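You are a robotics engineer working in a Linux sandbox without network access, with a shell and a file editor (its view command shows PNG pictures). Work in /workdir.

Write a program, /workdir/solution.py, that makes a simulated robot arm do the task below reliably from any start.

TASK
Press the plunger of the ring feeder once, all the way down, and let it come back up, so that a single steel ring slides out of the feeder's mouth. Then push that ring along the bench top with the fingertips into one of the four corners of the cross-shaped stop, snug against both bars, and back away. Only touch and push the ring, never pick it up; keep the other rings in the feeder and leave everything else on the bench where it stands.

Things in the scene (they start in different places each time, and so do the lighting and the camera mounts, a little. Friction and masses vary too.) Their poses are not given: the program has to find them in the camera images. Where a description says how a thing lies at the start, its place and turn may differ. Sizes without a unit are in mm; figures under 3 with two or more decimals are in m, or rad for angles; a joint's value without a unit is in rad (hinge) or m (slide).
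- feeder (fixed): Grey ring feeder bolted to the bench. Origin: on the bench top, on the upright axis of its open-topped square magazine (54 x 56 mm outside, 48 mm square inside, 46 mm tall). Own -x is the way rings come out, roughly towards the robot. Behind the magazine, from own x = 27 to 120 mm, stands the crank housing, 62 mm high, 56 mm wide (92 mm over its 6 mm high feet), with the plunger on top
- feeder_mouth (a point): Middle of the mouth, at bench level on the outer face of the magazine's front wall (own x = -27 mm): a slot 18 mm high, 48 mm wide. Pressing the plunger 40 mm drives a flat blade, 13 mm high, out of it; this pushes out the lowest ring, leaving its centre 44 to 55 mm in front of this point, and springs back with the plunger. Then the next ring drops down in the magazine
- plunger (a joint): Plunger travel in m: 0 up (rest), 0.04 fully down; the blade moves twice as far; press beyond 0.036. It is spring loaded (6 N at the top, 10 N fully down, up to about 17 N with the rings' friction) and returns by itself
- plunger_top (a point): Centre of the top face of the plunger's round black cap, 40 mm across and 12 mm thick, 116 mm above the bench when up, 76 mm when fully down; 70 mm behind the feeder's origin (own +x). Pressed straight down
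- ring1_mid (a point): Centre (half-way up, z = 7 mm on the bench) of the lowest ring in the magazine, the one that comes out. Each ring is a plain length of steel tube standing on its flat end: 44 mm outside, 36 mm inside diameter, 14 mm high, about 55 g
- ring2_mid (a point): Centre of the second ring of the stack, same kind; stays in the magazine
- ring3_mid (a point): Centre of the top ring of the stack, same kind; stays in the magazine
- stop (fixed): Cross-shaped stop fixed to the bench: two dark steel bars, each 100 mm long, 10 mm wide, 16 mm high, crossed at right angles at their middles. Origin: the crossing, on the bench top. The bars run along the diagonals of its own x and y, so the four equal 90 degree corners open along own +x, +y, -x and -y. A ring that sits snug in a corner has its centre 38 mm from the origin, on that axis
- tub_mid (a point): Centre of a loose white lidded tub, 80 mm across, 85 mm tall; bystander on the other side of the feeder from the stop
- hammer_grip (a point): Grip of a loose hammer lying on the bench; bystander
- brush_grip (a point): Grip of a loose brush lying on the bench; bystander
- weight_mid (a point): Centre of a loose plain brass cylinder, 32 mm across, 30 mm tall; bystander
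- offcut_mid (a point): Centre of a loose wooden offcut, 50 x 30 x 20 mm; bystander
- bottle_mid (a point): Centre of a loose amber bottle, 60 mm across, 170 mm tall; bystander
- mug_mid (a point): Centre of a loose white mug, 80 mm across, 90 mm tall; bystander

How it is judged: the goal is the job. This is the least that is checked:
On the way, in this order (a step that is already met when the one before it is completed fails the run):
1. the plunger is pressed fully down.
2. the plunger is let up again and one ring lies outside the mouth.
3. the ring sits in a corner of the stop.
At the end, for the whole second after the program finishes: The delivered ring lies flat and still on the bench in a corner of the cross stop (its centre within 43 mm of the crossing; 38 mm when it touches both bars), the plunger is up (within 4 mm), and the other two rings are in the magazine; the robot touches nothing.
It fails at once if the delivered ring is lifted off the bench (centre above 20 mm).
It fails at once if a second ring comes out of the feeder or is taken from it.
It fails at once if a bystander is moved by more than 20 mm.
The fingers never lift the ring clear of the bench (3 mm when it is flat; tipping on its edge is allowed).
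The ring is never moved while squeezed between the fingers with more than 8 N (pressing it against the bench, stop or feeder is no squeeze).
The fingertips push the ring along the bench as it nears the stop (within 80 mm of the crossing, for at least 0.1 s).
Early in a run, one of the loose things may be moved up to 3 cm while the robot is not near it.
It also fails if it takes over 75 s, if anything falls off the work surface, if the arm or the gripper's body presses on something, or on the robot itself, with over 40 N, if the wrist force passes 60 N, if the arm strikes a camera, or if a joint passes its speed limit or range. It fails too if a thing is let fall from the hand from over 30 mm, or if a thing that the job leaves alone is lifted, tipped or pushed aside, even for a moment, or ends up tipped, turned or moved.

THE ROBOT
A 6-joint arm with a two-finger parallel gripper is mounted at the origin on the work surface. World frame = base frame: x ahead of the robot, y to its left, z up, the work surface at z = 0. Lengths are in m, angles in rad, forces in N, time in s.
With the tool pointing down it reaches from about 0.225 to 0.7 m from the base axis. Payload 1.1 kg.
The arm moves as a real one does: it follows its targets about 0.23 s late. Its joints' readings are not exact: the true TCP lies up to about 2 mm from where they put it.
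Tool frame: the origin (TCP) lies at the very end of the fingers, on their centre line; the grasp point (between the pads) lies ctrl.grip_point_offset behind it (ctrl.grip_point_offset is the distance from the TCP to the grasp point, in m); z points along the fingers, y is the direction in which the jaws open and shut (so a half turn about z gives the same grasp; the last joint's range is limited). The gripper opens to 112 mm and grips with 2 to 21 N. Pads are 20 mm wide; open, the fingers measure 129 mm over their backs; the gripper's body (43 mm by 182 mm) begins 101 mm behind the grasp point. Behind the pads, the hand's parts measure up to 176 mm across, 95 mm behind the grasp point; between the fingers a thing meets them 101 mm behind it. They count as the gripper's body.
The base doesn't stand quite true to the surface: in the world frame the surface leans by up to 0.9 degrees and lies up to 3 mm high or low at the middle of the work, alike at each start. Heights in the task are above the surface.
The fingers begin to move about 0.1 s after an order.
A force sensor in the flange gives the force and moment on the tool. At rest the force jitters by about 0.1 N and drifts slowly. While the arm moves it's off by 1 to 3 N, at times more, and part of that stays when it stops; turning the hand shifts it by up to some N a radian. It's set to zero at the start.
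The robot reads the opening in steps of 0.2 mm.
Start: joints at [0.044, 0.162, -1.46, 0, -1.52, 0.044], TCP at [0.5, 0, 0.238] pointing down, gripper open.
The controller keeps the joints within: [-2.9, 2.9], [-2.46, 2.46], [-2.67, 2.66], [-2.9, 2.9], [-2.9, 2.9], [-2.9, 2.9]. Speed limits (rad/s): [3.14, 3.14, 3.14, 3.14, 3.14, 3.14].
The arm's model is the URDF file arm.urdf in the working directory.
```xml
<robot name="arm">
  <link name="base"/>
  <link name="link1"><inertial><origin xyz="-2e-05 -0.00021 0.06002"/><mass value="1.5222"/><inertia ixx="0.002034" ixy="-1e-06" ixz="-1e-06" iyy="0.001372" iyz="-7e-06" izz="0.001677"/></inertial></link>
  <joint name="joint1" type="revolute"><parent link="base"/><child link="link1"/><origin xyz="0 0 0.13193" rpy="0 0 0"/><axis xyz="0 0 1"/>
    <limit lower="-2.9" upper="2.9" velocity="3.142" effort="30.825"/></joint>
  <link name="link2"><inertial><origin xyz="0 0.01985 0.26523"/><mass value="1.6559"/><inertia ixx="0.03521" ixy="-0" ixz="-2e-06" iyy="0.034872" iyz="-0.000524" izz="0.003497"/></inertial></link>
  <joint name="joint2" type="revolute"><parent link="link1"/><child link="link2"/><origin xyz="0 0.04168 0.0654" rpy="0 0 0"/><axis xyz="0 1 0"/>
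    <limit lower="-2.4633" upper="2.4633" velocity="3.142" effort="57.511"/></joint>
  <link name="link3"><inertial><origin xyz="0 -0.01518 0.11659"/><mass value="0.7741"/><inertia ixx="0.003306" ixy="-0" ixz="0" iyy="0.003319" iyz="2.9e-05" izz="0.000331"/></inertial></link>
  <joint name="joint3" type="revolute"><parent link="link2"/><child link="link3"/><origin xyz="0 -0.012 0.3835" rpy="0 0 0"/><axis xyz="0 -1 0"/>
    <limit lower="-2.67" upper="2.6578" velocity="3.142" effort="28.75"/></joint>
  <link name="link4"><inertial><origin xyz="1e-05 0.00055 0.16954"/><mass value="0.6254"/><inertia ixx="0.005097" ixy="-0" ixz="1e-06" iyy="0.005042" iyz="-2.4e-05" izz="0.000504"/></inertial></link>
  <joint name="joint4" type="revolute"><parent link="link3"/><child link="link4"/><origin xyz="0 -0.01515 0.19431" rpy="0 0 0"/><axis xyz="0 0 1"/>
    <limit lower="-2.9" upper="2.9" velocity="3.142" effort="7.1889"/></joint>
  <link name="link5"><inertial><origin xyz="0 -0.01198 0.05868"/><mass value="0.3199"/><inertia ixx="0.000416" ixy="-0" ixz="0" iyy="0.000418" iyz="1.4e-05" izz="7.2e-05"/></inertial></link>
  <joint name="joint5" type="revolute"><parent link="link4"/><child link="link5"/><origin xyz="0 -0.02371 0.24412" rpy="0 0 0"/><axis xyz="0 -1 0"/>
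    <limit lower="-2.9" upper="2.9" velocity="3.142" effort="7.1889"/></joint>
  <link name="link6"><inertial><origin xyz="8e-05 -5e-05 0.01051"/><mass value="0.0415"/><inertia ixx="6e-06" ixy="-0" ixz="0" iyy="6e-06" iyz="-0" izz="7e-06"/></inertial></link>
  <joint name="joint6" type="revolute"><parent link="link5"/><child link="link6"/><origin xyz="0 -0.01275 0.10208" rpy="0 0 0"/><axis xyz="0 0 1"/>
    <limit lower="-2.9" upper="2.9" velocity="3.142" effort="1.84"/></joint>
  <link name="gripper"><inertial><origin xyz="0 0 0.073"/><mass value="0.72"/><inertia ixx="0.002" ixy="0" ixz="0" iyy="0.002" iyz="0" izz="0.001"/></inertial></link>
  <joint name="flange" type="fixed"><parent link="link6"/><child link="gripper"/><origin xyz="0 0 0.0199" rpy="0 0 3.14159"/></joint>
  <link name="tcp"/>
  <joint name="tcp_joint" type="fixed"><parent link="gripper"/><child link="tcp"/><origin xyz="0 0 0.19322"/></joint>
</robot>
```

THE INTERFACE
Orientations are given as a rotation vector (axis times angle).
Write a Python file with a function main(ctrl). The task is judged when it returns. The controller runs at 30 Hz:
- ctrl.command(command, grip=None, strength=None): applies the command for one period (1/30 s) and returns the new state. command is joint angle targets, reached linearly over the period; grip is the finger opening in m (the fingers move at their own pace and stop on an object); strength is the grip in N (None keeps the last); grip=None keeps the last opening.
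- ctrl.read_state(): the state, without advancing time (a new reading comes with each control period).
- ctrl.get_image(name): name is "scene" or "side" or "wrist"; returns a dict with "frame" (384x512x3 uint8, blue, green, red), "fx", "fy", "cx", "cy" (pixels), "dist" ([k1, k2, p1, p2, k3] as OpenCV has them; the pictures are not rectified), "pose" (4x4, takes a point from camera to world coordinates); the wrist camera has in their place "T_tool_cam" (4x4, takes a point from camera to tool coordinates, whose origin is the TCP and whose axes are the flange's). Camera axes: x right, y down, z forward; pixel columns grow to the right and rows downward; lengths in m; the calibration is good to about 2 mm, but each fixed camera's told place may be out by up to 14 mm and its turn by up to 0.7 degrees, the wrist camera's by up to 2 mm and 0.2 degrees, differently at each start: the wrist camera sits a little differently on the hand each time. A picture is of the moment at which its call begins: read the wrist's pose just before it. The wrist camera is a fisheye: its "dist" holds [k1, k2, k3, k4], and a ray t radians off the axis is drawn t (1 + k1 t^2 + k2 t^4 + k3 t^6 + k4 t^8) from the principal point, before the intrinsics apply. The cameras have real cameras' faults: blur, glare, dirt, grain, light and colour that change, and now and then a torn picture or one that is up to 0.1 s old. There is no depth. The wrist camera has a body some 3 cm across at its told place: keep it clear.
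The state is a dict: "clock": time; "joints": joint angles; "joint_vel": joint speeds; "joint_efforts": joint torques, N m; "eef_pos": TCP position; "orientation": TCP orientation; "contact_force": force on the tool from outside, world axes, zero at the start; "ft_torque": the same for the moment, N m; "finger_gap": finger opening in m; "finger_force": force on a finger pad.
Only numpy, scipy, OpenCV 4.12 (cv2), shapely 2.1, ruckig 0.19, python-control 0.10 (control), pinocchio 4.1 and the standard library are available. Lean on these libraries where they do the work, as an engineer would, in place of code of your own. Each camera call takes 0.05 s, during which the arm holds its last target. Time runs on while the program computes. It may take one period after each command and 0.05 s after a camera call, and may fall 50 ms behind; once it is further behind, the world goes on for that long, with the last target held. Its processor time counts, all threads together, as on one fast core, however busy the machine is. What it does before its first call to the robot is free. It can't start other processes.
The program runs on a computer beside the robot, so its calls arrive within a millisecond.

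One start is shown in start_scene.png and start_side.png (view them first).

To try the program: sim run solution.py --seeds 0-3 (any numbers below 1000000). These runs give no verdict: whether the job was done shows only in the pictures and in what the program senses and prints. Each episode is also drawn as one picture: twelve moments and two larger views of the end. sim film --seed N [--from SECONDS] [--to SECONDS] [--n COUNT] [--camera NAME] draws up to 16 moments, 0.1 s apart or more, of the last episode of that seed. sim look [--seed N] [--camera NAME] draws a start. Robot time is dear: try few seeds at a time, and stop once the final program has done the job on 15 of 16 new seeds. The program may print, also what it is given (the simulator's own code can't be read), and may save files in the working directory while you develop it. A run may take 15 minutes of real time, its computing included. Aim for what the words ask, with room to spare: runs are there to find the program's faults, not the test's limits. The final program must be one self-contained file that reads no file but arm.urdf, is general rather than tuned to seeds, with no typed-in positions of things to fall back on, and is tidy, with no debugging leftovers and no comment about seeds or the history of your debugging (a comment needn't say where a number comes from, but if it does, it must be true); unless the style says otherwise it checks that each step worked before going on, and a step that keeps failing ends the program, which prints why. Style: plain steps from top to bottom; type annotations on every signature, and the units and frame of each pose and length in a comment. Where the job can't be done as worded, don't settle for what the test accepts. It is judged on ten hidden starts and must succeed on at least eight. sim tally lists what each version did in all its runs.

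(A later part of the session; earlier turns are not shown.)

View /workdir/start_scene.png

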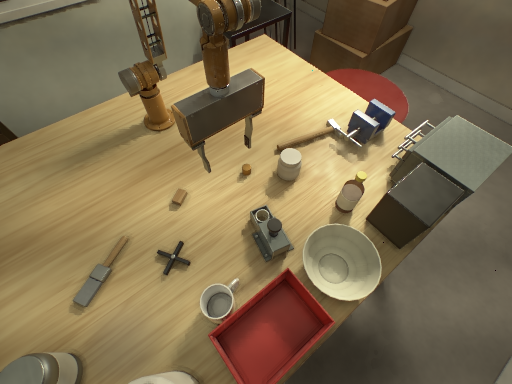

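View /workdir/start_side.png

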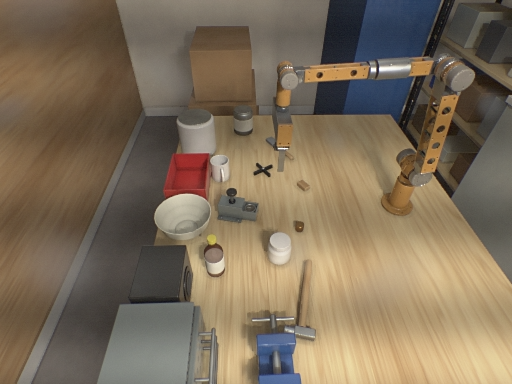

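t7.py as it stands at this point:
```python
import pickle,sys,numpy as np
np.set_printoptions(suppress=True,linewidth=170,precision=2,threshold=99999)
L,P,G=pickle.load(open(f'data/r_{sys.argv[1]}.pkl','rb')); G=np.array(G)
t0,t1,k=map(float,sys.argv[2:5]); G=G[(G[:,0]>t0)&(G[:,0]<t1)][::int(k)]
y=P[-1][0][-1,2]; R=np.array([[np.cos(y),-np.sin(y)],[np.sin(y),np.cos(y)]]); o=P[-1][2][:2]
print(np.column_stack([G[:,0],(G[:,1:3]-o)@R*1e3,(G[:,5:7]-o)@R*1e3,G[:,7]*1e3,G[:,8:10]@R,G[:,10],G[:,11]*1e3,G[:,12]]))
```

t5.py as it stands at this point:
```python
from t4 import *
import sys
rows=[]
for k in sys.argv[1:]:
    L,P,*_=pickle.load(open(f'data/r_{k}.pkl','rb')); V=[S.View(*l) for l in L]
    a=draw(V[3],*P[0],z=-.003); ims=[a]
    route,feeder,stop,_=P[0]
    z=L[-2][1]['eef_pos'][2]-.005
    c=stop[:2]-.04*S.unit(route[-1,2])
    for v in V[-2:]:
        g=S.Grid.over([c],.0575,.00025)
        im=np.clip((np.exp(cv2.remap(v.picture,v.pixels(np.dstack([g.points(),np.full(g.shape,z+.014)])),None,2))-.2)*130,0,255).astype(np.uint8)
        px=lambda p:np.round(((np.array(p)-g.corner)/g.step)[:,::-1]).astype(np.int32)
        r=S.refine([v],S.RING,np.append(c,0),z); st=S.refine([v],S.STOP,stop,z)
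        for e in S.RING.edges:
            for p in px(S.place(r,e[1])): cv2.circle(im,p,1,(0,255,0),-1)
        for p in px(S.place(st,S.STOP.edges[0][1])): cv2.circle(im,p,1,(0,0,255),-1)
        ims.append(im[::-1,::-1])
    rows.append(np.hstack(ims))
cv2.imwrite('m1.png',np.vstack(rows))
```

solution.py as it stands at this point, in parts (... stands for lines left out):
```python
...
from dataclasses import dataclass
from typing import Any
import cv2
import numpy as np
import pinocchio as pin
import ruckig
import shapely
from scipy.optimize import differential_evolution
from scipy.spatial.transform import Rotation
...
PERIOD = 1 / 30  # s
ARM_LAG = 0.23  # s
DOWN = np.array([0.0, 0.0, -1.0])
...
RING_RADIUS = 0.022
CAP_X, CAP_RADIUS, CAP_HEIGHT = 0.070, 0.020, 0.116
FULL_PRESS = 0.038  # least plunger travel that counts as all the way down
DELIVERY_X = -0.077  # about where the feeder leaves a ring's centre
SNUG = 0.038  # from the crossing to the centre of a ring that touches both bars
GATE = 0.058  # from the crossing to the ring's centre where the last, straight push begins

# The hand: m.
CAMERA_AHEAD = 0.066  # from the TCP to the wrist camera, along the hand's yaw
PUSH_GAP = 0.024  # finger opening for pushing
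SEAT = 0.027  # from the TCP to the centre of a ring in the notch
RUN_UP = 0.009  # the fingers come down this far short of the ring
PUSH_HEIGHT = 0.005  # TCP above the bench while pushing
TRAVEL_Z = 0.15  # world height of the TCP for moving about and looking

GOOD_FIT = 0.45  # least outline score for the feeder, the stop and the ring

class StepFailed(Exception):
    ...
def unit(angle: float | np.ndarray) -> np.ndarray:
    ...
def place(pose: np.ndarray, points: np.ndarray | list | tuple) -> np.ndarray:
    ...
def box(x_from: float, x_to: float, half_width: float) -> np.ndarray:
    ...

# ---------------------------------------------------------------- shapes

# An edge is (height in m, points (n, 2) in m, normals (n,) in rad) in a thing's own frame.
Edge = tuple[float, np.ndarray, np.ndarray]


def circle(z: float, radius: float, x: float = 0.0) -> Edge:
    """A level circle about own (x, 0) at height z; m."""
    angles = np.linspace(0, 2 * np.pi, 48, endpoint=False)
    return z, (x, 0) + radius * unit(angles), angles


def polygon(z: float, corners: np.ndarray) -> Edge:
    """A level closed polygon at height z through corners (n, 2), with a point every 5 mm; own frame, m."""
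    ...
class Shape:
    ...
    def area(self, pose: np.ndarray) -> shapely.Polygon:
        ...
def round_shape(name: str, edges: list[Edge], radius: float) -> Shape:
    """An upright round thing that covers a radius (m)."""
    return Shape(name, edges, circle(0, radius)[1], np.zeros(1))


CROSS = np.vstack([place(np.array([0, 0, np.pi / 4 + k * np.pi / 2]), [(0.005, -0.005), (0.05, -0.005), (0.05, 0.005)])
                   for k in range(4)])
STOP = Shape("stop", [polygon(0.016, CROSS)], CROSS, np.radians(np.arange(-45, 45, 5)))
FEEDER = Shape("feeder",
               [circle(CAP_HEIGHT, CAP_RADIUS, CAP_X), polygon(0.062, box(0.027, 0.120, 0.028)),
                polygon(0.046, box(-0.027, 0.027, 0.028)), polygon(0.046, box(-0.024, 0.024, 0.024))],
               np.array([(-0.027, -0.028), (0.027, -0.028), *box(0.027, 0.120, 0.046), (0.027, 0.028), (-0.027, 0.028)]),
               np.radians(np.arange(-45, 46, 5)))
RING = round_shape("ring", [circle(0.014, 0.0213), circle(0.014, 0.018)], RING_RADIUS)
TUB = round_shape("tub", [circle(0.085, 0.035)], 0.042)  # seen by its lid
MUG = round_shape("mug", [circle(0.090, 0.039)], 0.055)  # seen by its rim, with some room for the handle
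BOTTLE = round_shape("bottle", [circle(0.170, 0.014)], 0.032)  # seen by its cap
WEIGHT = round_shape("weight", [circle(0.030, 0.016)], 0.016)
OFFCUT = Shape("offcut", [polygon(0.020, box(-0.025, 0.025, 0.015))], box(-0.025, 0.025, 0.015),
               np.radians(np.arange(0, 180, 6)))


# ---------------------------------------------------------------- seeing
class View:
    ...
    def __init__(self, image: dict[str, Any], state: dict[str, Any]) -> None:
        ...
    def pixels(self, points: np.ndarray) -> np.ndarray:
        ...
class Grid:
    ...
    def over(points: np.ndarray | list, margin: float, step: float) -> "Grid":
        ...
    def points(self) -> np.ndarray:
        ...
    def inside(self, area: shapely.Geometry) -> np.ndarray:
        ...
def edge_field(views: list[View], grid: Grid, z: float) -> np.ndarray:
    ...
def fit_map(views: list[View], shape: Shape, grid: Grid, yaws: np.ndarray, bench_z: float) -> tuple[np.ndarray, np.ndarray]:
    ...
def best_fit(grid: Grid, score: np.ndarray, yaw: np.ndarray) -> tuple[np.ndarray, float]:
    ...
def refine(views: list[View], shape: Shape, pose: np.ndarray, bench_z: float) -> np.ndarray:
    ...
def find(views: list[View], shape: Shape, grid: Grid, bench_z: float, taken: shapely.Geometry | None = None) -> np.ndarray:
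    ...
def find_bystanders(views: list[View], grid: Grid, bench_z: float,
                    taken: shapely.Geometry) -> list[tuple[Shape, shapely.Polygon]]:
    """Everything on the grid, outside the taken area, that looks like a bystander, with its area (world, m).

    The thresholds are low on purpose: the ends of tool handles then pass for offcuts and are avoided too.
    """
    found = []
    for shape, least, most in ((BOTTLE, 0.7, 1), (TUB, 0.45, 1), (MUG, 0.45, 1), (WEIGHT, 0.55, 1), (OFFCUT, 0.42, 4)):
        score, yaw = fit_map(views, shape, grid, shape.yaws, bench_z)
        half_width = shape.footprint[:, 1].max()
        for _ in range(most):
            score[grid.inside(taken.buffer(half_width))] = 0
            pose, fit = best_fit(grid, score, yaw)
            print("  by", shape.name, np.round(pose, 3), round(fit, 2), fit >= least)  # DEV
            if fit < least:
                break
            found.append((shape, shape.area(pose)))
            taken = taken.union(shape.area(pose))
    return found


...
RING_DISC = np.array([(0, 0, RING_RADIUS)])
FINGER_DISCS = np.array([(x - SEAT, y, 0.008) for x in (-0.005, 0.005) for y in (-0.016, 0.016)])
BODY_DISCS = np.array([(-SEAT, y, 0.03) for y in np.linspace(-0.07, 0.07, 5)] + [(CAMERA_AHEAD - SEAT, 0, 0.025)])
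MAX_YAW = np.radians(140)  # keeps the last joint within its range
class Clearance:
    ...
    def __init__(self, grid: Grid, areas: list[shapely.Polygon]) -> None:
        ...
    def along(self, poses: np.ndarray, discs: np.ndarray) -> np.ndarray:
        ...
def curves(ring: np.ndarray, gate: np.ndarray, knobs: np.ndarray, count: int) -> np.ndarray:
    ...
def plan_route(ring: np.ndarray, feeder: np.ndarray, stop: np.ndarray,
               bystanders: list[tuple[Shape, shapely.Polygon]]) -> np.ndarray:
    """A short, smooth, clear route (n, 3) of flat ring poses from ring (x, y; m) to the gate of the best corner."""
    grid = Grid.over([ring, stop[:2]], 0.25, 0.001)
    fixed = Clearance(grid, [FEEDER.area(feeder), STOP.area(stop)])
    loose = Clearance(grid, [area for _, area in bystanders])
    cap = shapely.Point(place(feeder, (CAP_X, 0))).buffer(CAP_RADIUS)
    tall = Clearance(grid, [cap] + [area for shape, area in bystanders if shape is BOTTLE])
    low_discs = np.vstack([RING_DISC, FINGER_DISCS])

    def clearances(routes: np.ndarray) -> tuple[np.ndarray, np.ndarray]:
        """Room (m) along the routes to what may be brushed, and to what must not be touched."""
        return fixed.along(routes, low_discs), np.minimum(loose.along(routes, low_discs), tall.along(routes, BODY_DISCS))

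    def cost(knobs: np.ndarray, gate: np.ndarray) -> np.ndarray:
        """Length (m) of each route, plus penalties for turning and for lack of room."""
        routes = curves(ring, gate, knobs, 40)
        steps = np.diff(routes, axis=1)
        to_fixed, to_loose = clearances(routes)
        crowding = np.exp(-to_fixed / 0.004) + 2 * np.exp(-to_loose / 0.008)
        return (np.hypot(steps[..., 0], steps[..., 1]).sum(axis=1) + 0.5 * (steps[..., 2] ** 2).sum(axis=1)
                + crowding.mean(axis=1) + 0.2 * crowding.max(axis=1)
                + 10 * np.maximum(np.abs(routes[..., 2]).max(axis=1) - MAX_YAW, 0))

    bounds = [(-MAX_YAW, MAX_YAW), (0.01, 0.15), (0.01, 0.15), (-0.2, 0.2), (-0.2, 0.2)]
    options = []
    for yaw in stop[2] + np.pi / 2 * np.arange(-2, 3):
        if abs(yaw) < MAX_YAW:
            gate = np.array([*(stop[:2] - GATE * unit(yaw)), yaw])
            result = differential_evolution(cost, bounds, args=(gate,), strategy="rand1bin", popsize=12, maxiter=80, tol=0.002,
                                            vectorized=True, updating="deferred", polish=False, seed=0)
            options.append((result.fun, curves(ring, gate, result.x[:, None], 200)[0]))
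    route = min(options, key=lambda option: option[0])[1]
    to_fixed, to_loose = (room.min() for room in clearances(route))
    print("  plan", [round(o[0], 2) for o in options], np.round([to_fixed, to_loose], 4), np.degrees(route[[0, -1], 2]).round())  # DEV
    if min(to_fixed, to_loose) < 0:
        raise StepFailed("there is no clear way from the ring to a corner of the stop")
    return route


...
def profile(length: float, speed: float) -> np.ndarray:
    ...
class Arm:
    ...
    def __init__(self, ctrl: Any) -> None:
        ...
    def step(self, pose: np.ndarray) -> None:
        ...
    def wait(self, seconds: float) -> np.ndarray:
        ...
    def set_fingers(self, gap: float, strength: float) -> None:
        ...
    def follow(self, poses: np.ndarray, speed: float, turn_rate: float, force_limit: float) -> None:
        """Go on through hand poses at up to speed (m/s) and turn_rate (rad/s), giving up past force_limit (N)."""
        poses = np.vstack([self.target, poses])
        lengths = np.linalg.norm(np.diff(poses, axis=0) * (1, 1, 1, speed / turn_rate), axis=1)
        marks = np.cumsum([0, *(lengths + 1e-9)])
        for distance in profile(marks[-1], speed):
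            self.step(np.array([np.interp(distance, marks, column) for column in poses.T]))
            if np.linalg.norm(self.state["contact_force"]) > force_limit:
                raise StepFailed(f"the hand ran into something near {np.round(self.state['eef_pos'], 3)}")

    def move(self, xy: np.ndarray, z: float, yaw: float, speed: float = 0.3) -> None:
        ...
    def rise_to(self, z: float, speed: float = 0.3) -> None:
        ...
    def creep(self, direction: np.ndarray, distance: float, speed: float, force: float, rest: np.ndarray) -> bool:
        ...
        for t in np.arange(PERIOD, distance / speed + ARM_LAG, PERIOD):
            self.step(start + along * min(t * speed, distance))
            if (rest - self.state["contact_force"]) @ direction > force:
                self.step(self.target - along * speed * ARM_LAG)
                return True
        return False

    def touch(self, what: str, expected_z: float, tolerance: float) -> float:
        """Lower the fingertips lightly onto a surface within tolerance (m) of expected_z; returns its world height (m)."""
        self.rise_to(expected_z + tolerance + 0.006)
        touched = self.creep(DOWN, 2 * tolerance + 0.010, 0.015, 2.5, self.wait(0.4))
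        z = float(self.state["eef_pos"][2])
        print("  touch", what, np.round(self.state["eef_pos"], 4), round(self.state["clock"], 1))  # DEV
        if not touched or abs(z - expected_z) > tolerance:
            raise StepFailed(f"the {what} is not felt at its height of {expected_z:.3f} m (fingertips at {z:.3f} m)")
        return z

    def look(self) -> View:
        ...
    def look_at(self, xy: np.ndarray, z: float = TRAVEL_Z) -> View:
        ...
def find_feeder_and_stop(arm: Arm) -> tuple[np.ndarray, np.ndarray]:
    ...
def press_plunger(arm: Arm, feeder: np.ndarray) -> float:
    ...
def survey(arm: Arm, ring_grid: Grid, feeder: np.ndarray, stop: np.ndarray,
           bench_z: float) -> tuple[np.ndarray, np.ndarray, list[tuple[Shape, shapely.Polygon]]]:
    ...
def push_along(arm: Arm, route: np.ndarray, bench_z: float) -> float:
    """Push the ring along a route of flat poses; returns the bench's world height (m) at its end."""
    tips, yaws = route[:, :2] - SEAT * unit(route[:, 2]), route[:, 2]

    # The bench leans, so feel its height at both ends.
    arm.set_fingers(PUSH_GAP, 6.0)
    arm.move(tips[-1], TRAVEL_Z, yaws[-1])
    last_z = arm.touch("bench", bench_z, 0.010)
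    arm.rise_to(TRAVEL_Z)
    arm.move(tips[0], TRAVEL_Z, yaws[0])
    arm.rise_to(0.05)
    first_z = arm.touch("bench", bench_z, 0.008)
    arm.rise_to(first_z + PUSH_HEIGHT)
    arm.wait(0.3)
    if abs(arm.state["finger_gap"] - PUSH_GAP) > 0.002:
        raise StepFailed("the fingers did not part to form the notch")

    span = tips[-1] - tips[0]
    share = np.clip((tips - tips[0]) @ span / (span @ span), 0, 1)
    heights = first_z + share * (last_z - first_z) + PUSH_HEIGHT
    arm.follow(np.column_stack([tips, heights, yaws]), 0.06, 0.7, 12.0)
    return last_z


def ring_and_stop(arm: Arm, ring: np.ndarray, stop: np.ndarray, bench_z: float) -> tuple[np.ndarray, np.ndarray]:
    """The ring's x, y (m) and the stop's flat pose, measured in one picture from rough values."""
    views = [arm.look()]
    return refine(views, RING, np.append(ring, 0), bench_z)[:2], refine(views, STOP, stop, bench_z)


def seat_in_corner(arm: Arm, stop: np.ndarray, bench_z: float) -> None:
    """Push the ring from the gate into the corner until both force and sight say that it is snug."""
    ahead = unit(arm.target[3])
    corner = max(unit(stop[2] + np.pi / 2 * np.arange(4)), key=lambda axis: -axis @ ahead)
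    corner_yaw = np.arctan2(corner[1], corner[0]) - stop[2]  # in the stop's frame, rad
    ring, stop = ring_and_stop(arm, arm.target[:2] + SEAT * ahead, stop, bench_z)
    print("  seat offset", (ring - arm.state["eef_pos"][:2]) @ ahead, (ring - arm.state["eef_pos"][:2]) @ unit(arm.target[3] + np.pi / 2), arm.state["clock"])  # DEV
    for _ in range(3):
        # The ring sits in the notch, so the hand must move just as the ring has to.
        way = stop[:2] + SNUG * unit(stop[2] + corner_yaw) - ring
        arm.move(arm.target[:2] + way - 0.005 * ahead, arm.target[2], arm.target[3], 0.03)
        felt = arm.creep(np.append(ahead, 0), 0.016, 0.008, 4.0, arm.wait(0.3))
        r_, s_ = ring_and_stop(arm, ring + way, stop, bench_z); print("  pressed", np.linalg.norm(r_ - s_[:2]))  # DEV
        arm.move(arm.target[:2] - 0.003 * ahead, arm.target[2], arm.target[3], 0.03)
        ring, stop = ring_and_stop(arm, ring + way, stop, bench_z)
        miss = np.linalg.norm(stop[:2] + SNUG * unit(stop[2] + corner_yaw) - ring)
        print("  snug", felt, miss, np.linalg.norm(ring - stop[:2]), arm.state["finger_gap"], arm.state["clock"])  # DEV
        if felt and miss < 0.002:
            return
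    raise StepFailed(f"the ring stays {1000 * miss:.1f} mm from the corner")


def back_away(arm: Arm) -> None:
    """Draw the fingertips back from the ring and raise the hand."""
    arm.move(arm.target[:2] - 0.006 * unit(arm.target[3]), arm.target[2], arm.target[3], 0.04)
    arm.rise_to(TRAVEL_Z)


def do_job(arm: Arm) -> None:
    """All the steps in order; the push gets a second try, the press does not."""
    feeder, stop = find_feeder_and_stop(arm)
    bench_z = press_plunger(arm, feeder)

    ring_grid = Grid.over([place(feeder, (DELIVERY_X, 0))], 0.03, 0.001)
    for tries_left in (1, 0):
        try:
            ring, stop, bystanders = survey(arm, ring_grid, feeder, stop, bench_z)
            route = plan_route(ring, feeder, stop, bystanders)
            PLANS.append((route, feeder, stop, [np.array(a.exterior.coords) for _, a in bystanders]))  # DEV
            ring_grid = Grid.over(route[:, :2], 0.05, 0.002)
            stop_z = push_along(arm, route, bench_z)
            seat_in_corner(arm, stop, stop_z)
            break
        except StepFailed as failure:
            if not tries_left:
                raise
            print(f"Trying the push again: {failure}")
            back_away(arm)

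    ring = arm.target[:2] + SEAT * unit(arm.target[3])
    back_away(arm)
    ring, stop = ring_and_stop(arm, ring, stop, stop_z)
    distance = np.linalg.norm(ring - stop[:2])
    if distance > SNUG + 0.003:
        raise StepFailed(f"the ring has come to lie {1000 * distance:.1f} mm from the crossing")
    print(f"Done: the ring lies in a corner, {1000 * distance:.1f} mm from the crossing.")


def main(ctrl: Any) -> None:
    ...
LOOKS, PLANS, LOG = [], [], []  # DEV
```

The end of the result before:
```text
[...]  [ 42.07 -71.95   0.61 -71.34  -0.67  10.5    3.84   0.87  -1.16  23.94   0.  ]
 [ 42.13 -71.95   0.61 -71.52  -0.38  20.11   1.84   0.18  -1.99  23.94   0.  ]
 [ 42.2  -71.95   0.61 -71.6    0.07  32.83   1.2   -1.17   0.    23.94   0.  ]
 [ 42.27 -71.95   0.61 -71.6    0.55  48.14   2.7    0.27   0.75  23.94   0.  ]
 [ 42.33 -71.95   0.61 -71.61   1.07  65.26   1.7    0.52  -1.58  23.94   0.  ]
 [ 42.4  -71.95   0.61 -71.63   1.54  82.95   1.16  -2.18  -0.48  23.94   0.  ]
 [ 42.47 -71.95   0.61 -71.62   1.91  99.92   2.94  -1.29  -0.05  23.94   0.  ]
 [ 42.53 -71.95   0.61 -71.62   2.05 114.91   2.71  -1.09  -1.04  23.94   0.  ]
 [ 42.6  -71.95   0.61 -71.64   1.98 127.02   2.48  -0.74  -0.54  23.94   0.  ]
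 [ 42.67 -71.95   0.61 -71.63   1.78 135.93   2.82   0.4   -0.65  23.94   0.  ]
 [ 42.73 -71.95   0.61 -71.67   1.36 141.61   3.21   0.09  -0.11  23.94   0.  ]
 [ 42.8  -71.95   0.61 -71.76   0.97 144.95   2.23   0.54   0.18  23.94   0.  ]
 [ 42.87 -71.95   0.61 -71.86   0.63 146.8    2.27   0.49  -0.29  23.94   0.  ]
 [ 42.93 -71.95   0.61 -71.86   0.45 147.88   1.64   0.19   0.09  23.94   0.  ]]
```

```bash
cd /workdir; python - <<'E'
s=open('solution.py').read()
s=s.replace('''    def touch(self, what''','''    def lean(self, force: float) -> bool:
        """Press forward with force (N) while giving way sideways; True once that has met lasting resistance."""
        ahead = unit(self.target[3])
        rest = self.wait(0.3)
        held = 0.0  # s
        for _ in range(round(4.0 / PERIOD)):
            felt = (self.state["contact_force"] - rest)[:2]
            velocity = 0.0015 * (felt + force * ahead)  # m/s
            self.step(self.target + np.append(velocity * PERIOD, (0, 0)))
            held += PERIOD * (-felt @ ahead > 0.7 * force)
            if held > 1.0:
                return True
        return False

    def touch(self, what''')
a=s.index('def seat_in_corner');b=s.index('def do_job')
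s=s[:a]+'''def let_go(arm: Arm) -> None:
    """Part the fingers further and draw them back, so that they cannot drag the ring."""
    arm.set_fingers(RELEASE_GAP, 6.0)
    arm.move(arm.target[:2] - RUN_UP * unit(arm.target[3]), arm.target[2], arm.target[3], 0.03)


def seat_in_corner(arm: Arm, stop: np.ndarray, bench_z: float) -> float:
    """Push the ring in from the gate until force and sight say it is snug; returns its distance (m) from the crossing."""
    ahead = unit(arm.target[3])
    in_notch = arm.target[:2] + SEAT * ahead
    ring, stop = ring_and_stop(arm, in_notch, stop, bench_z)
    if np.linalg.norm(ring - in_notch) > 0.006:
        raise StepFailed("the ring has slipped from the fingertips")
    reach = ring - arm.state["eef_pos"][:2]  # from the TCP to the ring as the camera sees it, m
    print("  seat offset", reach @ ahead, reach @ unit(arm.target[3] + np.pi / 2), arm.state["clock"])  # DEV
    corner = min(unit(stop[2] + np.pi / 2 * np.arange(4)), key=lambda axis: axis @ ahead)
    snug = stop[:2] + SNUG * corner

    for _ in range(2):
        arm.set_fingers(PUSH_GAP, 6.0)
        arm.move(snug - reach - 0.004 * ahead, arm.target[2], arm.target[3], 0.03)
        felt = arm.lean(5.0)
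        let_go(arm)
        ring, stop = ring_and_stop(arm, snug, stop, bench_z)
        distance = float(np.linalg.norm(ring - stop[:2]))
        print("  snug", felt, distance, arm.state["clock"])  # DEV
        if felt and distance < SNUG + 0.0015:
            return distance
    if distance > SNUG + 0.003:
        raise StepFailed(f"the ring stays {1000 * distance:.1f} mm from the crossing")
    return distance


'''+s[b:]
a=s.index('            stop_z = push_along');b=s.index('def main')
s=s[:a]+'''            stop_z = push_along(arm, route, bench_z)
            distance = seat_in_corner(arm, stop, stop_z)
            break
        except StepFailed as failure:
            if not tries_left:
                raise
            print(f"Trying the push again: {failure}")
            arm.rise_to(TRAVEL_Z, 0.15)

    arm.rise_to(TRAVEL_Z, 0.15)
    arm.wait(0.3)
    print(f"Done: the ring lies in a corner, {1000 * distance:.1f} mm from the crossing.")


'''+s[b:]
s=s.replace('''SEAT = 0.027''','''RELEASE_GAP = 0.034  # finger opening for letting go
SEAT = 0.027''')
s=s.replace('''MAX_YAW =''','''RELEASE_DISC = np.array([(GATE - SNUG - SEAT - 0.003, 0, 0.030)])  # the fingers letting go, seen from the gate
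MAX_YAW =''')
s=s.replace('''        if abs(yaw) < MAX_YAW:
            gate = np.array([*(stop[:2] - GATE * unit(yaw)), yaw])
''','''        gate = np.array([*(stop[:2] - GATE * unit(yaw)), yaw])
        if abs(yaw) < MAX_YAW and loose.along(gate, RELEASE_DISC) > 0:
''')
s=s.replace('''    route = min(options, key''','''    if not options:
        raise StepFailed("no corner of the stop is free")
    route = min(options, key''')
open('solution.py','w').write(s)
E
sim run solution.py --seeds 21 | tee out.txt | grep -v ' by ';  python t7.py 45765 38.5 43 3; sim run solution.py --seeds 47-48
```

```text
seed 21: ran (45.03 s, 0.87 s of it while the program computed)
  peaks (forces smoothed over 0.04 s; joint_speed as a share of its limit): {'wrist_N': 26.11, 'joint_speed': 0.55}
  printed:
      fit feeder [ 0.595   0.0535 -0.192 ] 0.69
      fit feeder [ 0.5965  0.058  -0.2094] 0.89
      fit stop [ 0.473  -0.244  -0.2618] 0.59
      touch plunger [0.6652 0.0435 0.1134] 6.3
      press True 0.040245735451026415 [-11.19886073   0.81733213  23.47094525]
      touch released plunger [0.6655 0.0435 0.1135] 12.8
      fit stop [ 0.4715 -0.2455 -0.2618] 0.94
      fit ring [0.5227 0.0755 0.    ] 0.87
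      plan [np.float64(0.76), np.float64(1.53), np.float64(2.67)] [0.006 0.003] [ -45. -105.]
      touch bench [ 0.4936 -0.1634 -0.0042] 25.1
      touch bench [ 0.4975  0.1011 -0.002 ] 30.7
      fit ring [ 0.486 -0.189  0.   ] 0.66
      fit stop [ 0.4715 -0.2455 -0.2618] 1.32
      seat offset 0.026946112980634505 -0.0004960855685142984 37.5667
      fit ring [ 0.4808 -0.2083  0.    ] 0.81
      fit stop [ 0.471  -0.246  -0.2443] 1.21
      snug True 0.038966785379319774 41.9167
    Done: the ring lies in a corner, 39.0 mm from the crossing.
    dump 45765
seed 21 drawn, picture: /workdir/pics/film_10_21.png
1 run
[[ 38.52 -69.     0.49 -72.76   0.42   0.74   1.51   0.14  -0.65  23.94   0.1 ]
 [ 38.62 -68.95   0.5  -70.81   0.43   0.75   2.03   0.34   0.09  23.94   0.09]
 [ 38.72 -68.95   0.5  -69.77   0.43   0.73   1.94   0.06   0.18  23.94   0.09]
 [ 38.82 -68.95   0.5  -69.32   0.47   0.75   1.66   0.59   0.02  23.94   0.09]
 [ 38.92 -68.69   0.5  -69.14   0.43   0.75   1.92   0.36   0.31  23.94   0.08]
 [ 39.02 -67.91   0.47 -69.02   0.47   0.76   1.61   0.5   -0.18  23.94   0.08]
 [ 39.12 -67.17   0.45 -68.63   0.45   0.77   1.73   0.45   0.    23.94   0.08]
 [ 39.22 -66.39   0.45 -67.99   0.44   0.77   2.14   0.53   0.08  23.94   0.08]
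 [ 39.32 -65.6    0.48 -67.28   0.44   0.78   1.76   0.54   0.11  23.94   0.07]
 [ 39.42 -64.79   0.46 -66.54   0.41   0.78   1.99   0.22  -0.3   23.94   0.17]
 [ 39.52 -64.03   0.38 -66.17   0.15   0.69   1.59  -0.29  -0.28  23.94   0.42]
 [ 39.62 -63.36   0.27 -65.83  -0.     0.69   0.9   -0.67   0.27  23.94   0.76]
 [ 39.72 -62.78   0.1  -65.49  -0.21   0.64  -0.18  -0.71   1.05  23.94   1.17]
 [ 39.82 -62.39  -0.08 -65.39  -0.24   0.66  -1.38  -0.67   1.29  23.94   1.59]
 [ 39.92 -62.17  -0.29 -65.26  -0.28   0.64  -2.7   -1.32   1.14  23.94   1.98]
 [ 40.02 -62.09  -0.52 -65.18  -0.29   0.65  -3.56  -0.4    1.26  23.94   2.3 ]
 [ 40.12 -62.11  -0.71 -65.2   -0.31   0.64  -3.71  -1.05   1.32  23.94   2.36]
 [ 40.22 -62.15  -0.95 -65.2   -0.29   0.64  -3.62  -1.34   1.5   23.94   2.39]
 [ 40.32 -62.2   -1.2  -65.21  -0.3    0.63  -3.46  -1.02   1.76  23.94   2.4 ]
 [ 40.42 -62.22  -1.47 -65.18  -0.27   0.64  -3.69  -1.37   1.84  23.94   2.41]
 [ 40.52 -62.27  -1.74 -65.2   -0.24   0.63  -3.77  -1.49   1.55  23.94   2.49]
 [ 40.62 -62.33  -2.02 -65.18  -0.24   0.64  -3.41  -1.39   1.66  23.94   2.5 ]
 [ 40.72 -62.37  -2.31 -65.21  -0.24   0.62  -3.67  -1.46   2.09  23.94   2.51]
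 [ 40.82 -62.41  -2.59 -65.18  -0.22   0.62  -3.4   -1.18   2.09  23.94   2.49]
 [ 40.95 -62.45  -2.74 -65.17  -0.29   0.61  -3.37  -0.91   1.91  23.94   2.44]
 [ 41.05 -63.33  -2.74 -63.94   0.33   0.67  -0.35   0.45   0.47  28.51   0.72]
 [ 41.15 -65.41  -2.74 -62.26  -0.5    0.54   0.95  -0.1    0.59  33.26   0.5 ]
 [ 41.25 -68.33  -2.74 -62.1   -0.54   0.58   0.86   0.29   0.25  33.97   0.35]
 [ 41.35 -70.45  -2.74 -62.79  -0.7    0.66   1.7    0.32   0.31  33.97   0.  ]
 [ 41.45 -71.37  -2.74 -64.99  -2.14   0.79   2.15   0.06   0.07  33.97   0.  ]
 [ 41.55 -71.42  -2.74 -67.73  -3.44   0.81   2.84   0.73  -0.08  33.97   0.  ]
 [ 41.65 -71.42  -2.74 -69.41  -3.29   0.89   2.42   0.57   0.03  33.97   0.  ]
 [ 41.75 -71.42  -2.74 -70.44  -3.07   0.9    2.51   0.02  -0.03  33.97   0.  ]
 [ 41.85 -71.42  -2.74 -71.    -2.95   0.88   3.41   0.1   -0.31  33.97   0.  ]
 [ 42.1  -71.42  -2.74 -71.46  -2.77   0.87   2.88   0.08  -0.09  33.97   0.  ]
 [ 42.2  -71.42  -2.74 -71.47  -2.77   0.86   2.81  -0.04  -0.01  33.97   0.  ]
 [ 42.3  -71.42  -2.74 -71.49  -2.79   1.38   2.71  -0.1   -0.04  33.97   0.  ]
 [ 42.4  -71.42  -2.74 -71.52  -3.59   4.02   1.97  -0.63  -0.61  33.97   0.  ]
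 [ 42.5  -71.42  -2.74 -71.64  -5.73  11.38   1.99  -0.54  -1.52  33.97   0.  ]
 [ 42.6  -71.42  -2.74 -71.59  -4.39  23.45   2.49  -0.73  -1.16  33.97   0.  ]
 [ 42.7  -71.42  -2.74 -71.52  -3.1   37.54   3.07   1.23  -0.4   33.97   0.  ]
 [ 42.8  -71.42  -2.74 -71.51  -2.61  52.15   2.4    1.16   0.4   33.97   0.  ]
 [ 42.9  -71.42  -2.74 -71.51  -2.77  66.87   2.08   0.13  -0.33  33.97   0.  ]]
seed 47: ran (42.81 s, 0.84 s of it while the program computed)
  peaks (forces smoothed over 0.04 s; joint_speed as a share of its limit): {'wrist_N': 26.22, 'joint_speed': 0.47}
  printed:
      fit feeder [ 0.559  -0.012   0.0175] 0.79
      fit feeder [ 0.56   -0.012   0.0175] 0.76
      fit stop [0.623  0.209  0.2618] 0.85
      touch plunger [ 0.6303 -0.0108  0.113 ] 6.4
      press True 0.04019256304376316 [-11.26038815   0.98361665  23.46459702]
      touch released plunger [ 0.6306 -0.0108  0.113 ] 12.7
      fit stop [0.623  0.211  0.2618] 0.96
      fit ring [ 0.485  -0.0153  0.    ] 0.94
      by bottle [0.727 0.219 0.   ] 0.81 True
      by tub [ 0.539 -0.207  0.   ] 0.78 True
      by mug [ 0.691 -0.193  0.   ] 0.71 True
      by weight [ 0.377 -0.131  0.   ] 0.91 True
      by offcut [0.365 0.285 1.571] 0.62 True
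      by offcut [0.433 0.079 2.932] 0.6 True
      by offcut [0.801 0.183 0.524] 0.47 True
      by offcut [0.373 0.241 1.885] 0.42 True
      plan [np.float64(0.61), np.float64(0.33), np.float64(0.61)] [0.0132 0.0214] [80. 15.]
      touch bench [ 0.5412  0.1891 -0.0012] 23.5
      touch bench [ 0.4787 -0.0509 -0.0032] 29.2
      fit ring [0.5675 0.2    0.    ] 0.7
      fit stop [0.623  0.212  0.2618] 1.17
      seat offset 0.028788653179923532 0.0022554085706259323 35.4083
      fit ring [0.5863 0.2027 0.    ] 0.94
      fit stop [0.623  0.212  0.2618] 1.07
      snug True 0.037873669960621775 39.725
    Done: the ring lies in a corner, 37.9 mm from the crossing.
    dump 76320
seed 48: ran (44.11 s, 0.88 s of it while the program computed)
  peaks (forces smoothed over 0.04 s; joint_speed as a share of its limit): {'wrist_N': 26.17, 'joint_speed': 0.54}
  printed:
      fit feeder [ 0.57    0.0735 -0.0524] 0.76
      fit feeder [ 0.5705  0.0745 -0.0524] 0.88
      fit stop [ 0.526  -0.2035 -0.2793] 0.85
      touch plunger [0.6407 0.0708 0.1137] 6.5
      press True 0.040227384712554576 [-12.18070333  -0.72276315  23.72507525]
      touch released plunger [0.641  0.0709 0.1137] 12.9
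      fit stop [ 0.526  -0.206  -0.2793] 0.96
      fit ring [0.4956 0.083  0.    ] 1.01
      by bottle [0.43  0.112 0.   ] 0.69 False
      by tub [0.526 0.194 0.   ] 0.92 True
      by mug [ 0.726 -0.204  0.   ] 0.93 True
      by weight [ 0.382 -0.08   0.   ] 0.79 True
      by offcut [0.414 0.122 0.105] 0.63 True
      by offcut [0.408 0.154 0.   ] 0.46 True
      by offcut [ 0.524 -0.352  0.524] 0.45 True
      by offcut [0.334 0.256 0.524] 0.39 False
      plan [np.float64(0.31), np.float64(0.39), np.float64(0.69)] [0.013 0.022] [ -92. -106.]
      touch bench [ 0.5496 -0.1243 -0.0039] 24.9
      touch bench [ 0.4969  0.119  -0.0018] 30.4
      fit ring [ 0.5425 -0.1522  0.    ] 0.72
      fit stop [ 0.525  -0.208  -0.2793] 1.21
      seat offset 0.028856372682240367 0.0011137412411790556 36.4417
      fit ring [ 0.535 -0.171  0.   ] 0.89
      fit stop [ 0.525  -0.2085 -0.2793] 1.18
      snug True 0.03883080825028323 40.9917
    Done: the ring lies in a corner, 38.8 mm from the crossing.
    dump 47256
seed 47 drawn, picture: /workdir/pics/film_12_47.png
seed 48 drawn, picture: /workdir/pics/film_12_48.png
2 run
```

```bash
cd /workdir; cat > t8.py <<'E'
import solution as S, numpy as np, cv2, pickle, glob, shapely,io,contextlib
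o=pickle.load(open(sorted(glob.glob('data/p_*'))[0],'rb'))
s,im=o[0][1:]; s['finger_gap']=0
g=S.Grid.over([(0.30, -0.38), (0.70, 0.38)], 0.0, 0.002)
shapes={'plain':S.STOP,'bolt':S.Shape('',[S.polygon(.016,S.CROSS),(.016,)+tuple(a[::3] for a in S.circle(.016,.0068)[1:])],S.CROSS,S.STOP.yaws)}
R={k:[] for k in shapes}
for i in range(1,49):
    im['frame']=cv2.imread(f'looks/w{i}.png'); v=[S.View(im,s)]
    f,_=S.best_fit(g,*S.fit_map(v,S.FEEDER,g,S.FEEDER.yaws,0))
    for k,sh in shapes.items():
        sc,y=S.fit_map(v,sh,g,sh.yaws,0); sc[g.inside(S.FEEDER.area(f).buffer(.035))]=0
        p,a=S.best_fit(g,sc,y); sc[g.inside(shapely.Point(p[:2]).buffer(.02))]=0
        q,b=S.best_fit(g,sc,y); R[k].append((i,a,b,a-b,np.linalg.norm(p[:2]-q[:2])))
for k,r in R.items():
    r=np.array(r); print(k,'min true',r[:,1].min(),'max false',r[:,2].max()); print(r[np.argsort(r[:,3])[:5]].round(2))
for fn in glob.glob('data/r_*'):
    L,P,*_=pickle.load(open(fn,'rb')); V=[S.View(*l) for l in L[2:6]]; route,f,st,_=P[0]
    gg=S.Grid.over([route[0,:2],st[:2]],.2,.002); print(fn)
    for e in ([S.circle(.17,.014)],[S.circle(.17,.014),S.circle(.002,.03)],[S.circle(.17,.014),S.circle(.002,.03),S.circle(.09,.03)]):
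        sc,y=S.fit_map(V,S.round_shape('',e,.03),gg,np.zeros(1),-.003); sc[gg.inside(S.FEEDER.area(f).buffer(.044))]=0; out=[]
        for _ in range(3):
            p,a=S.best_fit(gg,sc,y); sc[gg.inside(shapely.Point(p[:2]).buffer(.03))]=0; out.append('%s %.2f'%(p[:2].round(3),a))
        print(out)
E
OMP_NUM_THREADS=1 python t8.py
```

```text
plain min true 0.5391327142715454 max false 0.539440929889679
[[38.    0.59  0.45  0.14  0.13]
 [21.    0.59  0.44  0.15  0.11]
 [26.    0.54  0.38  0.16  0.15]
 [48.    0.63  0.47  0.16  0.13]
 [ 6.    0.56  0.4   0.16  0.2 ]]
bolt min true 0.5857269763946533 max false 0.4643910825252533
[[21.    0.59  0.38  0.2   0.1 ]
 [17.    0.61  0.37  0.24  0.2 ]
 [38.    0.63  0.39  0.24  0.13]
 [26.    0.59  0.32  0.27  0.15]
 [22.    0.7   0.42  0.28  0.12]]
data/r_45765.pkl
['[0.499 0.075] 0.76', '[0.646 0.152] 0.54', '[0.678 0.18 ] 0.51']
['[0.68  0.178] 0.32', '[0.499 0.075] 0.32', '[ 0.459 -0.31 ] 0.29']
['[0.524 0.089] 0.25', '[0.68  0.178] 0.23', '[ 0.459 -0.31 ] 0.20']
data/r_37750.pkl
['[0.687 0.229] 0.91', '[ 0.625 -0.185] 0.54', '[ 0.669 -0.183] 0.48']
['[0.687 0.229] 0.63', '[ 0.629 -0.187] 0.28', '[ 0.485 -0.037] 0.27']
['[0.687 0.229] 0.55', '[ 0.557 -0.235] 0.27', '[ 0.485 -0.037] 0.22']
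data/r_76320.pkl
['[ 0.463 -0.016] 0.83', '[0.725 0.218] 0.78', '[0.389 0.238] 0.53']
['[0.727 0.218] 0.58', '[ 0.463 -0.016] 0.41', '[ 0.531 -0.204] 0.27']
['[0.727 0.22 ] 0.52', '[ 0.463 -0.016] 0.29', '[ 0.533 -0.204] 0.28']
data/r_47256.pkl
['[0.43  0.112] 0.65', '[0.472 0.076] 0.42', '[0.656 0.174] 0.40']
['[0.43 0.11] 0.31', '[0.724 0.214] 0.28', '[0.406 0.15 ] 0.27']
['[0.718 0.202] 0.30', '[0.43 0.11] 0.24', '[0.526 0.184] 0.22']
```

```bash
cd /workdir; python - <<'E'
s=open('solution.py').read()
def rep(a,b):
    global s
    assert a in s,a
    s=s.replace(a,b)
rep('''def circle(z: float, radius: float, x: float = 0.0) -> Edge:
    """A level circle about own (x, 0) at height z; m."""
    angles = np.linspace(0, 2 * np.pi, 48, endpoint=False)''','''def circle(z: float, radius: float, x: float = 0.0, count: int = 48) -> Edge:
    """A level circle of count points about own (x, 0) at height z; m."""
    angles = np.linspace(0, 2 * np.pi, count, endpoint=False)''')
rep('''STOP = Shape("stop", [polygon(0.016, CROSS)], CROSS, np.radians(np.arange(-45, 45, 5)))''','''STOP = Shape("stop", [polygon(0.016, CROSS), circle(0.016, 0.0068, count=16)],  # bars and centre bolt
             CROSS, np.radians(np.arange(-45, 45, 5)))''')
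rep('''[circle(0.170, 0.014)], 0.032)  # seen by its cap''','''[circle(0.170, 0.014), circle(0.090, 0.030), circle(0.002, 0.030)], 0.032)''')
rep("(BOTTLE, 0.7, 1)","(BOTTLE, 0.4, 1)")
rep("circle(0.014, 0.018)], RING_RADIUS)","circle(0.014, 0.018)], RING_RADIUS)  # seen by its top face")
rep('''        for distance in profile(marks[-1], speed):
            self.step(np.array([np.interp(distance, marks, column) for column in poses.T]))
            if np.linalg.norm(self.state["contact_force"]) > force_limit:
                raise StepFailed(f"the hand ran into something near {np.round(self.state['eef_pos'], 3)}")
''','''        distances = profile(marks[-1], speed)
        timed = np.column_stack([np.interp(distances, marks, column) for column in poses.T])
        for k, pose in enumerate(timed):
            self.step(pose)
            if np.linalg.norm(self.state["contact_force"]) > force_limit:
                where = np.round(self.state["eef_pos"], 3)
                for earlier in timed[:k][::-1][:round(2 * ARM_LAG / PERIOD)]:
                    self.step(earlier)
                raise StepFailed(f"the hand ran into something near {where}")
''')
rep('''turn_rate (rad/s), giving up past force_limit (N)."""''','''turn_rate (rad/s); back off past force_limit (N)."""''')
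rep('''    arm.rise_to(0.05)
    first_z = arm.touch("bench", bench_z, 0.008)''','''    first_z = arm.touch("bench", bench_z, 0.010)''')
rep('''            if not tries_left:
                raise
            print(f"Trying the push again: {failure}")
            arm.rise_to(TRAVEL_Z, 0.15)
''','''            arm.rise_to(TRAVEL_Z, 0.15)
            if not tries_left:
                raise
            print(f"Trying the push again: {failure}")
''')
rep('''    print(f"Done: the ring''','''    old = [View(*l) for l in LOOKS[2:6]]  # DEV
    outlet = place(feeder, (DELIVERY_X, 0)); ap = np.array([0.045, 0.0]); st0 = LOOKS[4][1]["eef_pos"][:2] + (CAMERA_AHEAD + .045, 0)  # DEV
    new = [arm.look_at(xy) for xy in (outlet + ap, outlet - ap, st0 - ap, st0 + ap)]  # DEV
    for sh, ar in bystanders:  # DEV
        d = ar.distance(shapely.LineString(route[:, :2] - SEAT * unit(route[:, 2])))  # DEV
        if d < 0.07:  # DEV
            g = Grid.over([ar.centroid.coords[0]], 0.01, 0.0005); ps = [best_fit(g, *fit_map(v, sh, g, sh.yaws, bench_z)) for v in (old, new)]  # DEV
            print("  moved", sh.name, round(d, 3), np.round((ps[1][0] - ps[0][0]) * (1000, 1000, 57), 1), round(ps[0][1], 2))  # DEV
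    print(f"Done: the ring''')
open('solution.py','w').write(s)
E
sed -i 's/z=L\[-2\]/z=L[7]/; s/for v in V\[-2:\]/for v in V[6:8]/' t5.py
for s in 7-8 29 38 46 28; do sim run solution.py --seeds $s; done > out.txt; grep -v -e 'False$' -e 'fit feeder' -e 'touch' -e drawn out.txt
```

```text
seed 7: ran (49.47 s, 0.7 s of it while the program computed)
  peaks (forces smoothed over 0.04 s; joint_speed as a share of its limit): {'wrist_N': 25.87, 'joint_speed': 0.55}
  printed:
      fit stop [0.466 0.21  0.192] 0.92
      press True 0.04022138328768354 [-11.65814544   2.71002141  23.27748647]
      fit stop [0.467  0.2095 0.192 ] 1.04
      fit ring [ 0.4993 -0.0663  0.    ] 0.78
      by tub [ 0.555 -0.19   0.   ] 0.78 True
      by mug [ 0.685 -0.258  0.   ] 0.59 True
      by weight [ 0.385 -0.112  0.   ] 0.8 True
      by offcut [0.407 0.106 1.676] 0.54 True
      plan [np.float64(1.26), np.float64(0.7), np.float64(0.26)] [0.0138 0.026 ] [ 90. 101.]
      fit ring [0.4761 0.1526 0.    ] 0.58
      fit stop [0.4665 0.2095 0.192 ] 1.18
      seat offset 0.02770116901106467 0.0013182141567968757 34.6667
      fit ring [0.4738 0.1712 0.    ] 0.88
      fit stop [0.4665 0.2095 0.192 ] 1.21
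      snug True 0.0389820941708116 39.2833
      moved tub 0.062 [0. 0. 0.] 0.92
      moved offcut 0.063 [0. 0. 0.] 0.71
    Done: the ring lies in a corner, 39.0 mm from the crossing.
    dump 21294
seed 8: ran (50.19 s, 0.99 s of it while the program computed)
  peaks (forces smoothed over 0.04 s; joint_speed as a share of its limit): {'wrist_N': 25.37, 'joint_speed': 0.54}
  printed:
      fit stop [ 0.5175 -0.2495 -0.0698] 0.8
      press True 0.040226815100418506 [-10.42052492   1.0322682   23.28671183]
      fit stop [ 0.518  -0.251  -0.0873] 0.96
      fit ring [0.4707 0.0398 0.    ] 1.01
      by tub [0.489 0.185 0.   ] 1.12 True
      by mug [ 0.681 -0.255  0.   ] 0.76 True
      by weight [0.355 0.085 0.   ] 0.8 True
      by offcut [ 0.399 -0.093  1.676] 0.76 True
      by offcut [ 0.463 -0.383  0.419] 0.47 True
      by offcut [0.361 0.053 1.676] 0.43 True
      plan [np.float64(0.28), np.float64(0.46), np.float64(1.05)] [0.0132 0.0258] [-80. -95.]
      fit ring [ 0.5241 -0.1927  0.    ] 0.75
      fit stop [ 0.52   -0.2505 -0.0873] 1.17
      seat offset 0.026608513784315894 0.001041402601184848 35.525
      fit ring [ 0.5228 -0.2116  0.    ] 0.91
      fit stop [ 0.52   -0.2505 -0.0698] 1.14
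      snug True 0.038957013217526835 39.9417
    Done: the ring lies in a corner, 39.0 mm from the crossing.
    dump 77365
2 run
seed 29: ran (53.49 s, 1.49 s of it while the program computed)
  peaks (forces smoothed over 0.04 s; joint_speed as a share of its limit): {'wrist_N': 25.58, 'joint_speed': 0.54}
  printed:
      fit stop [ 0.4615  0.169  -0.2967] 0.93
      press True 0.040212457064485396 [-11.37961564   0.55783562  23.29138431]
      fit stop [ 0.4625  0.168  -0.3142] 0.94
      fit ring [ 0.4932 -0.016   0.    ] 0.88
      by tub [ 0.524 -0.2    0.   ] 0.85 True
      by weight [0.344 0.102 0.   ] 0.82 True
      by offcut [ 0.394 -0.152  0.105] 0.65 True
      plan [np.float64(0.94), np.float64(0.69), np.float64(0.21)] [0.013  0.0233] [109.  72.]
    Trying the push again: the hand ran into something near [ 0.501 -0.036  0.003]
      fit stop [ 0.4625  0.168  -0.3142] 0.92
      fit ring [ 0.4872 -0.0005  0.    ] 0.89
      by tub [ 0.524 -0.201  0.   ] 0.85 True
      by weight [0.344 0.101 0.   ] 0.84 True
      by offcut [ 0.392 -0.153  0.   ] 0.64 True
      plan [np.float64(0.91), np.float64(0.67), np.float64(0.19)] [0.0132 0.0235] [112.  72.]
    Stopped: the hand ran into something near [0.474 0.033 0.002]
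    dump 69038
1 run
seed 38: ran (51.12 s, 0.95 s of it while the program computed)
  peaks (forces smoothed over 0.04 s; joint_speed as a share of its limit): {'wrist_N': 26.08, 'joint_speed': 0.54}
  printed:
      fit stop [ 0.519  -0.218  -0.2793] 0.68
      press True 0.040196995229712845 [-11.6173898    0.36067522  23.76433263]
      fit stop [ 0.519  -0.22   -0.2793] 1.05
      fit ring [0.4899 0.079  0.    ] 0.93
      by tub [0.546 0.224 0.   ] 0.77 True
      by mug [ 0.72  -0.216  0.   ] 0.57 True
      by weight [ 0.396 -0.156  0.   ] 0.89 True
      by offcut [0.428 0.116 1.047] 0.73 True
      plan [np.float64(0.34), np.float64(0.54), np.float64(0.81)] [0.0132 0.0198] [ -96. -106.]
      fit ring [ 0.535  -0.1627  0.    ] 0.67
      fit stop [ 0.521  -0.218  -0.2793] 1.24
      seat offset 0.02569276971374744 -0.00031506618076971356 36.3167
      fit ring [ 0.5315 -0.1805  0.    ] 0.84
      fit stop [ 0.5205 -0.218  -0.2793] 1.21
      snug True 0.03909961775276532 40.7333
      moved offcut 0.043 [-0.5  0.  -6. ] 0.82
    Done: the ring lies in a corner, 39.1 mm from the crossing.
    dump 6395
1 run
seed 46: ran (50.23 s, 0.87 s of it while the program computed)
  peaks (forces smoothed over 0.04 s; joint_speed as a share of its limit): {'wrist_N': 26.65, 'joint_speed': 0.54}
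  printed:
      fit stop [ 0.4565  0.214  -0.0524] 0.89
      press True 0.040235849884036445 [-12.40681352   1.47551167  23.33236665]
      fit stop [ 0.4575  0.2145 -0.0698] 0.99
      fit ring [ 0.5336 -0.058   0.    ] 0.75
      by bottle [0.708 0.226 0.   ] 0.59 True
      by tub [ 0.549 -0.196  0.   ] 0.82 True
      by mug [ 0.71  -0.212  0.   ] 0.72 True
      by weight [0.371 0.112 0.   ] 0.8 True
      by offcut [ 0.406 -0.102  0.105] 0.59 True
      by offcut [0.325 0.316 0.314] 0.42 True
      plan [np.float64(1.29), np.float64(0.85), np.float64(0.28)] [0.013  0.0246] [103.  86.]
      fit ring [0.451  0.1596 0.    ] 0.64
      fit stop [ 0.455   0.2155 -0.0698] 1.15
      seat offset 0.028726305130895295 0.0015175237283520217 35.5667
      fit ring [0.4528 0.1771 0.    ] 0.89
      fit stop [ 0.455   0.2155 -0.0524] 1.15
      snug True 0.03846760569502081 40.1833
      moved tub 0.061 [ 0.  -0.5  0. ] 0.99
      moved weight 0.066 [0.  0.5 0. ] 0.9
    Done: the ring lies in a corner, 38.5 mm from the crossing.
    dump 4292
1 run
seed 28: ran (49.12 s, 0.92 s of it while the program computed)
  peaks (forces smoothed over 0.04 s; joint_speed as a share of its limit): {'wrist_N': 26.5, 'joint_speed': 0.55}
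  printed:
      fit stop [ 0.5315 -0.172  -0.1745] 0.7
      press True 0.04023744380113373 [-12.35425703   1.52355636  23.66032087]
      fit stop [ 0.531  -0.1735 -0.1745] 0.92
      fit ring [0.5128 0.0566 0.    ] 1.07
      by bottle [0.731 0.25  0.   ] 0.44 True
      by tub [0.545 0.183 0.   ] 0.93 True
      by mug [ 0.697 -0.268  0.   ] 0.82 True
      by weight [ 0.429 -0.118  0.   ] 0.72 True
      by offcut [0.365 0.044 0.733] 0.51 True
      plan [np.float64(0.26), np.float64(1.04), np.float64(1.14)] [0.013  0.0285] [-103. -100.]
      fit ring [ 0.5416 -0.1174  0.    ] 0.78
      fit stop [ 0.531  -0.175  -0.1745] 1.25
      seat offset 0.02787466981727908 0.0008071493452971815 34.7167
      fit ring [ 0.5371 -0.1366  0.    ] 0.92
      fit stop [ 0.531  -0.175  -0.1745] 1.09
      snug True 0.03890368566701083 39.1333
      moved tub 0.052 [0. 0. 0.] 1.09
    Done: the ring lies in a corner, 38.9 mm from the crossing.
    dump 53211
1 run
```

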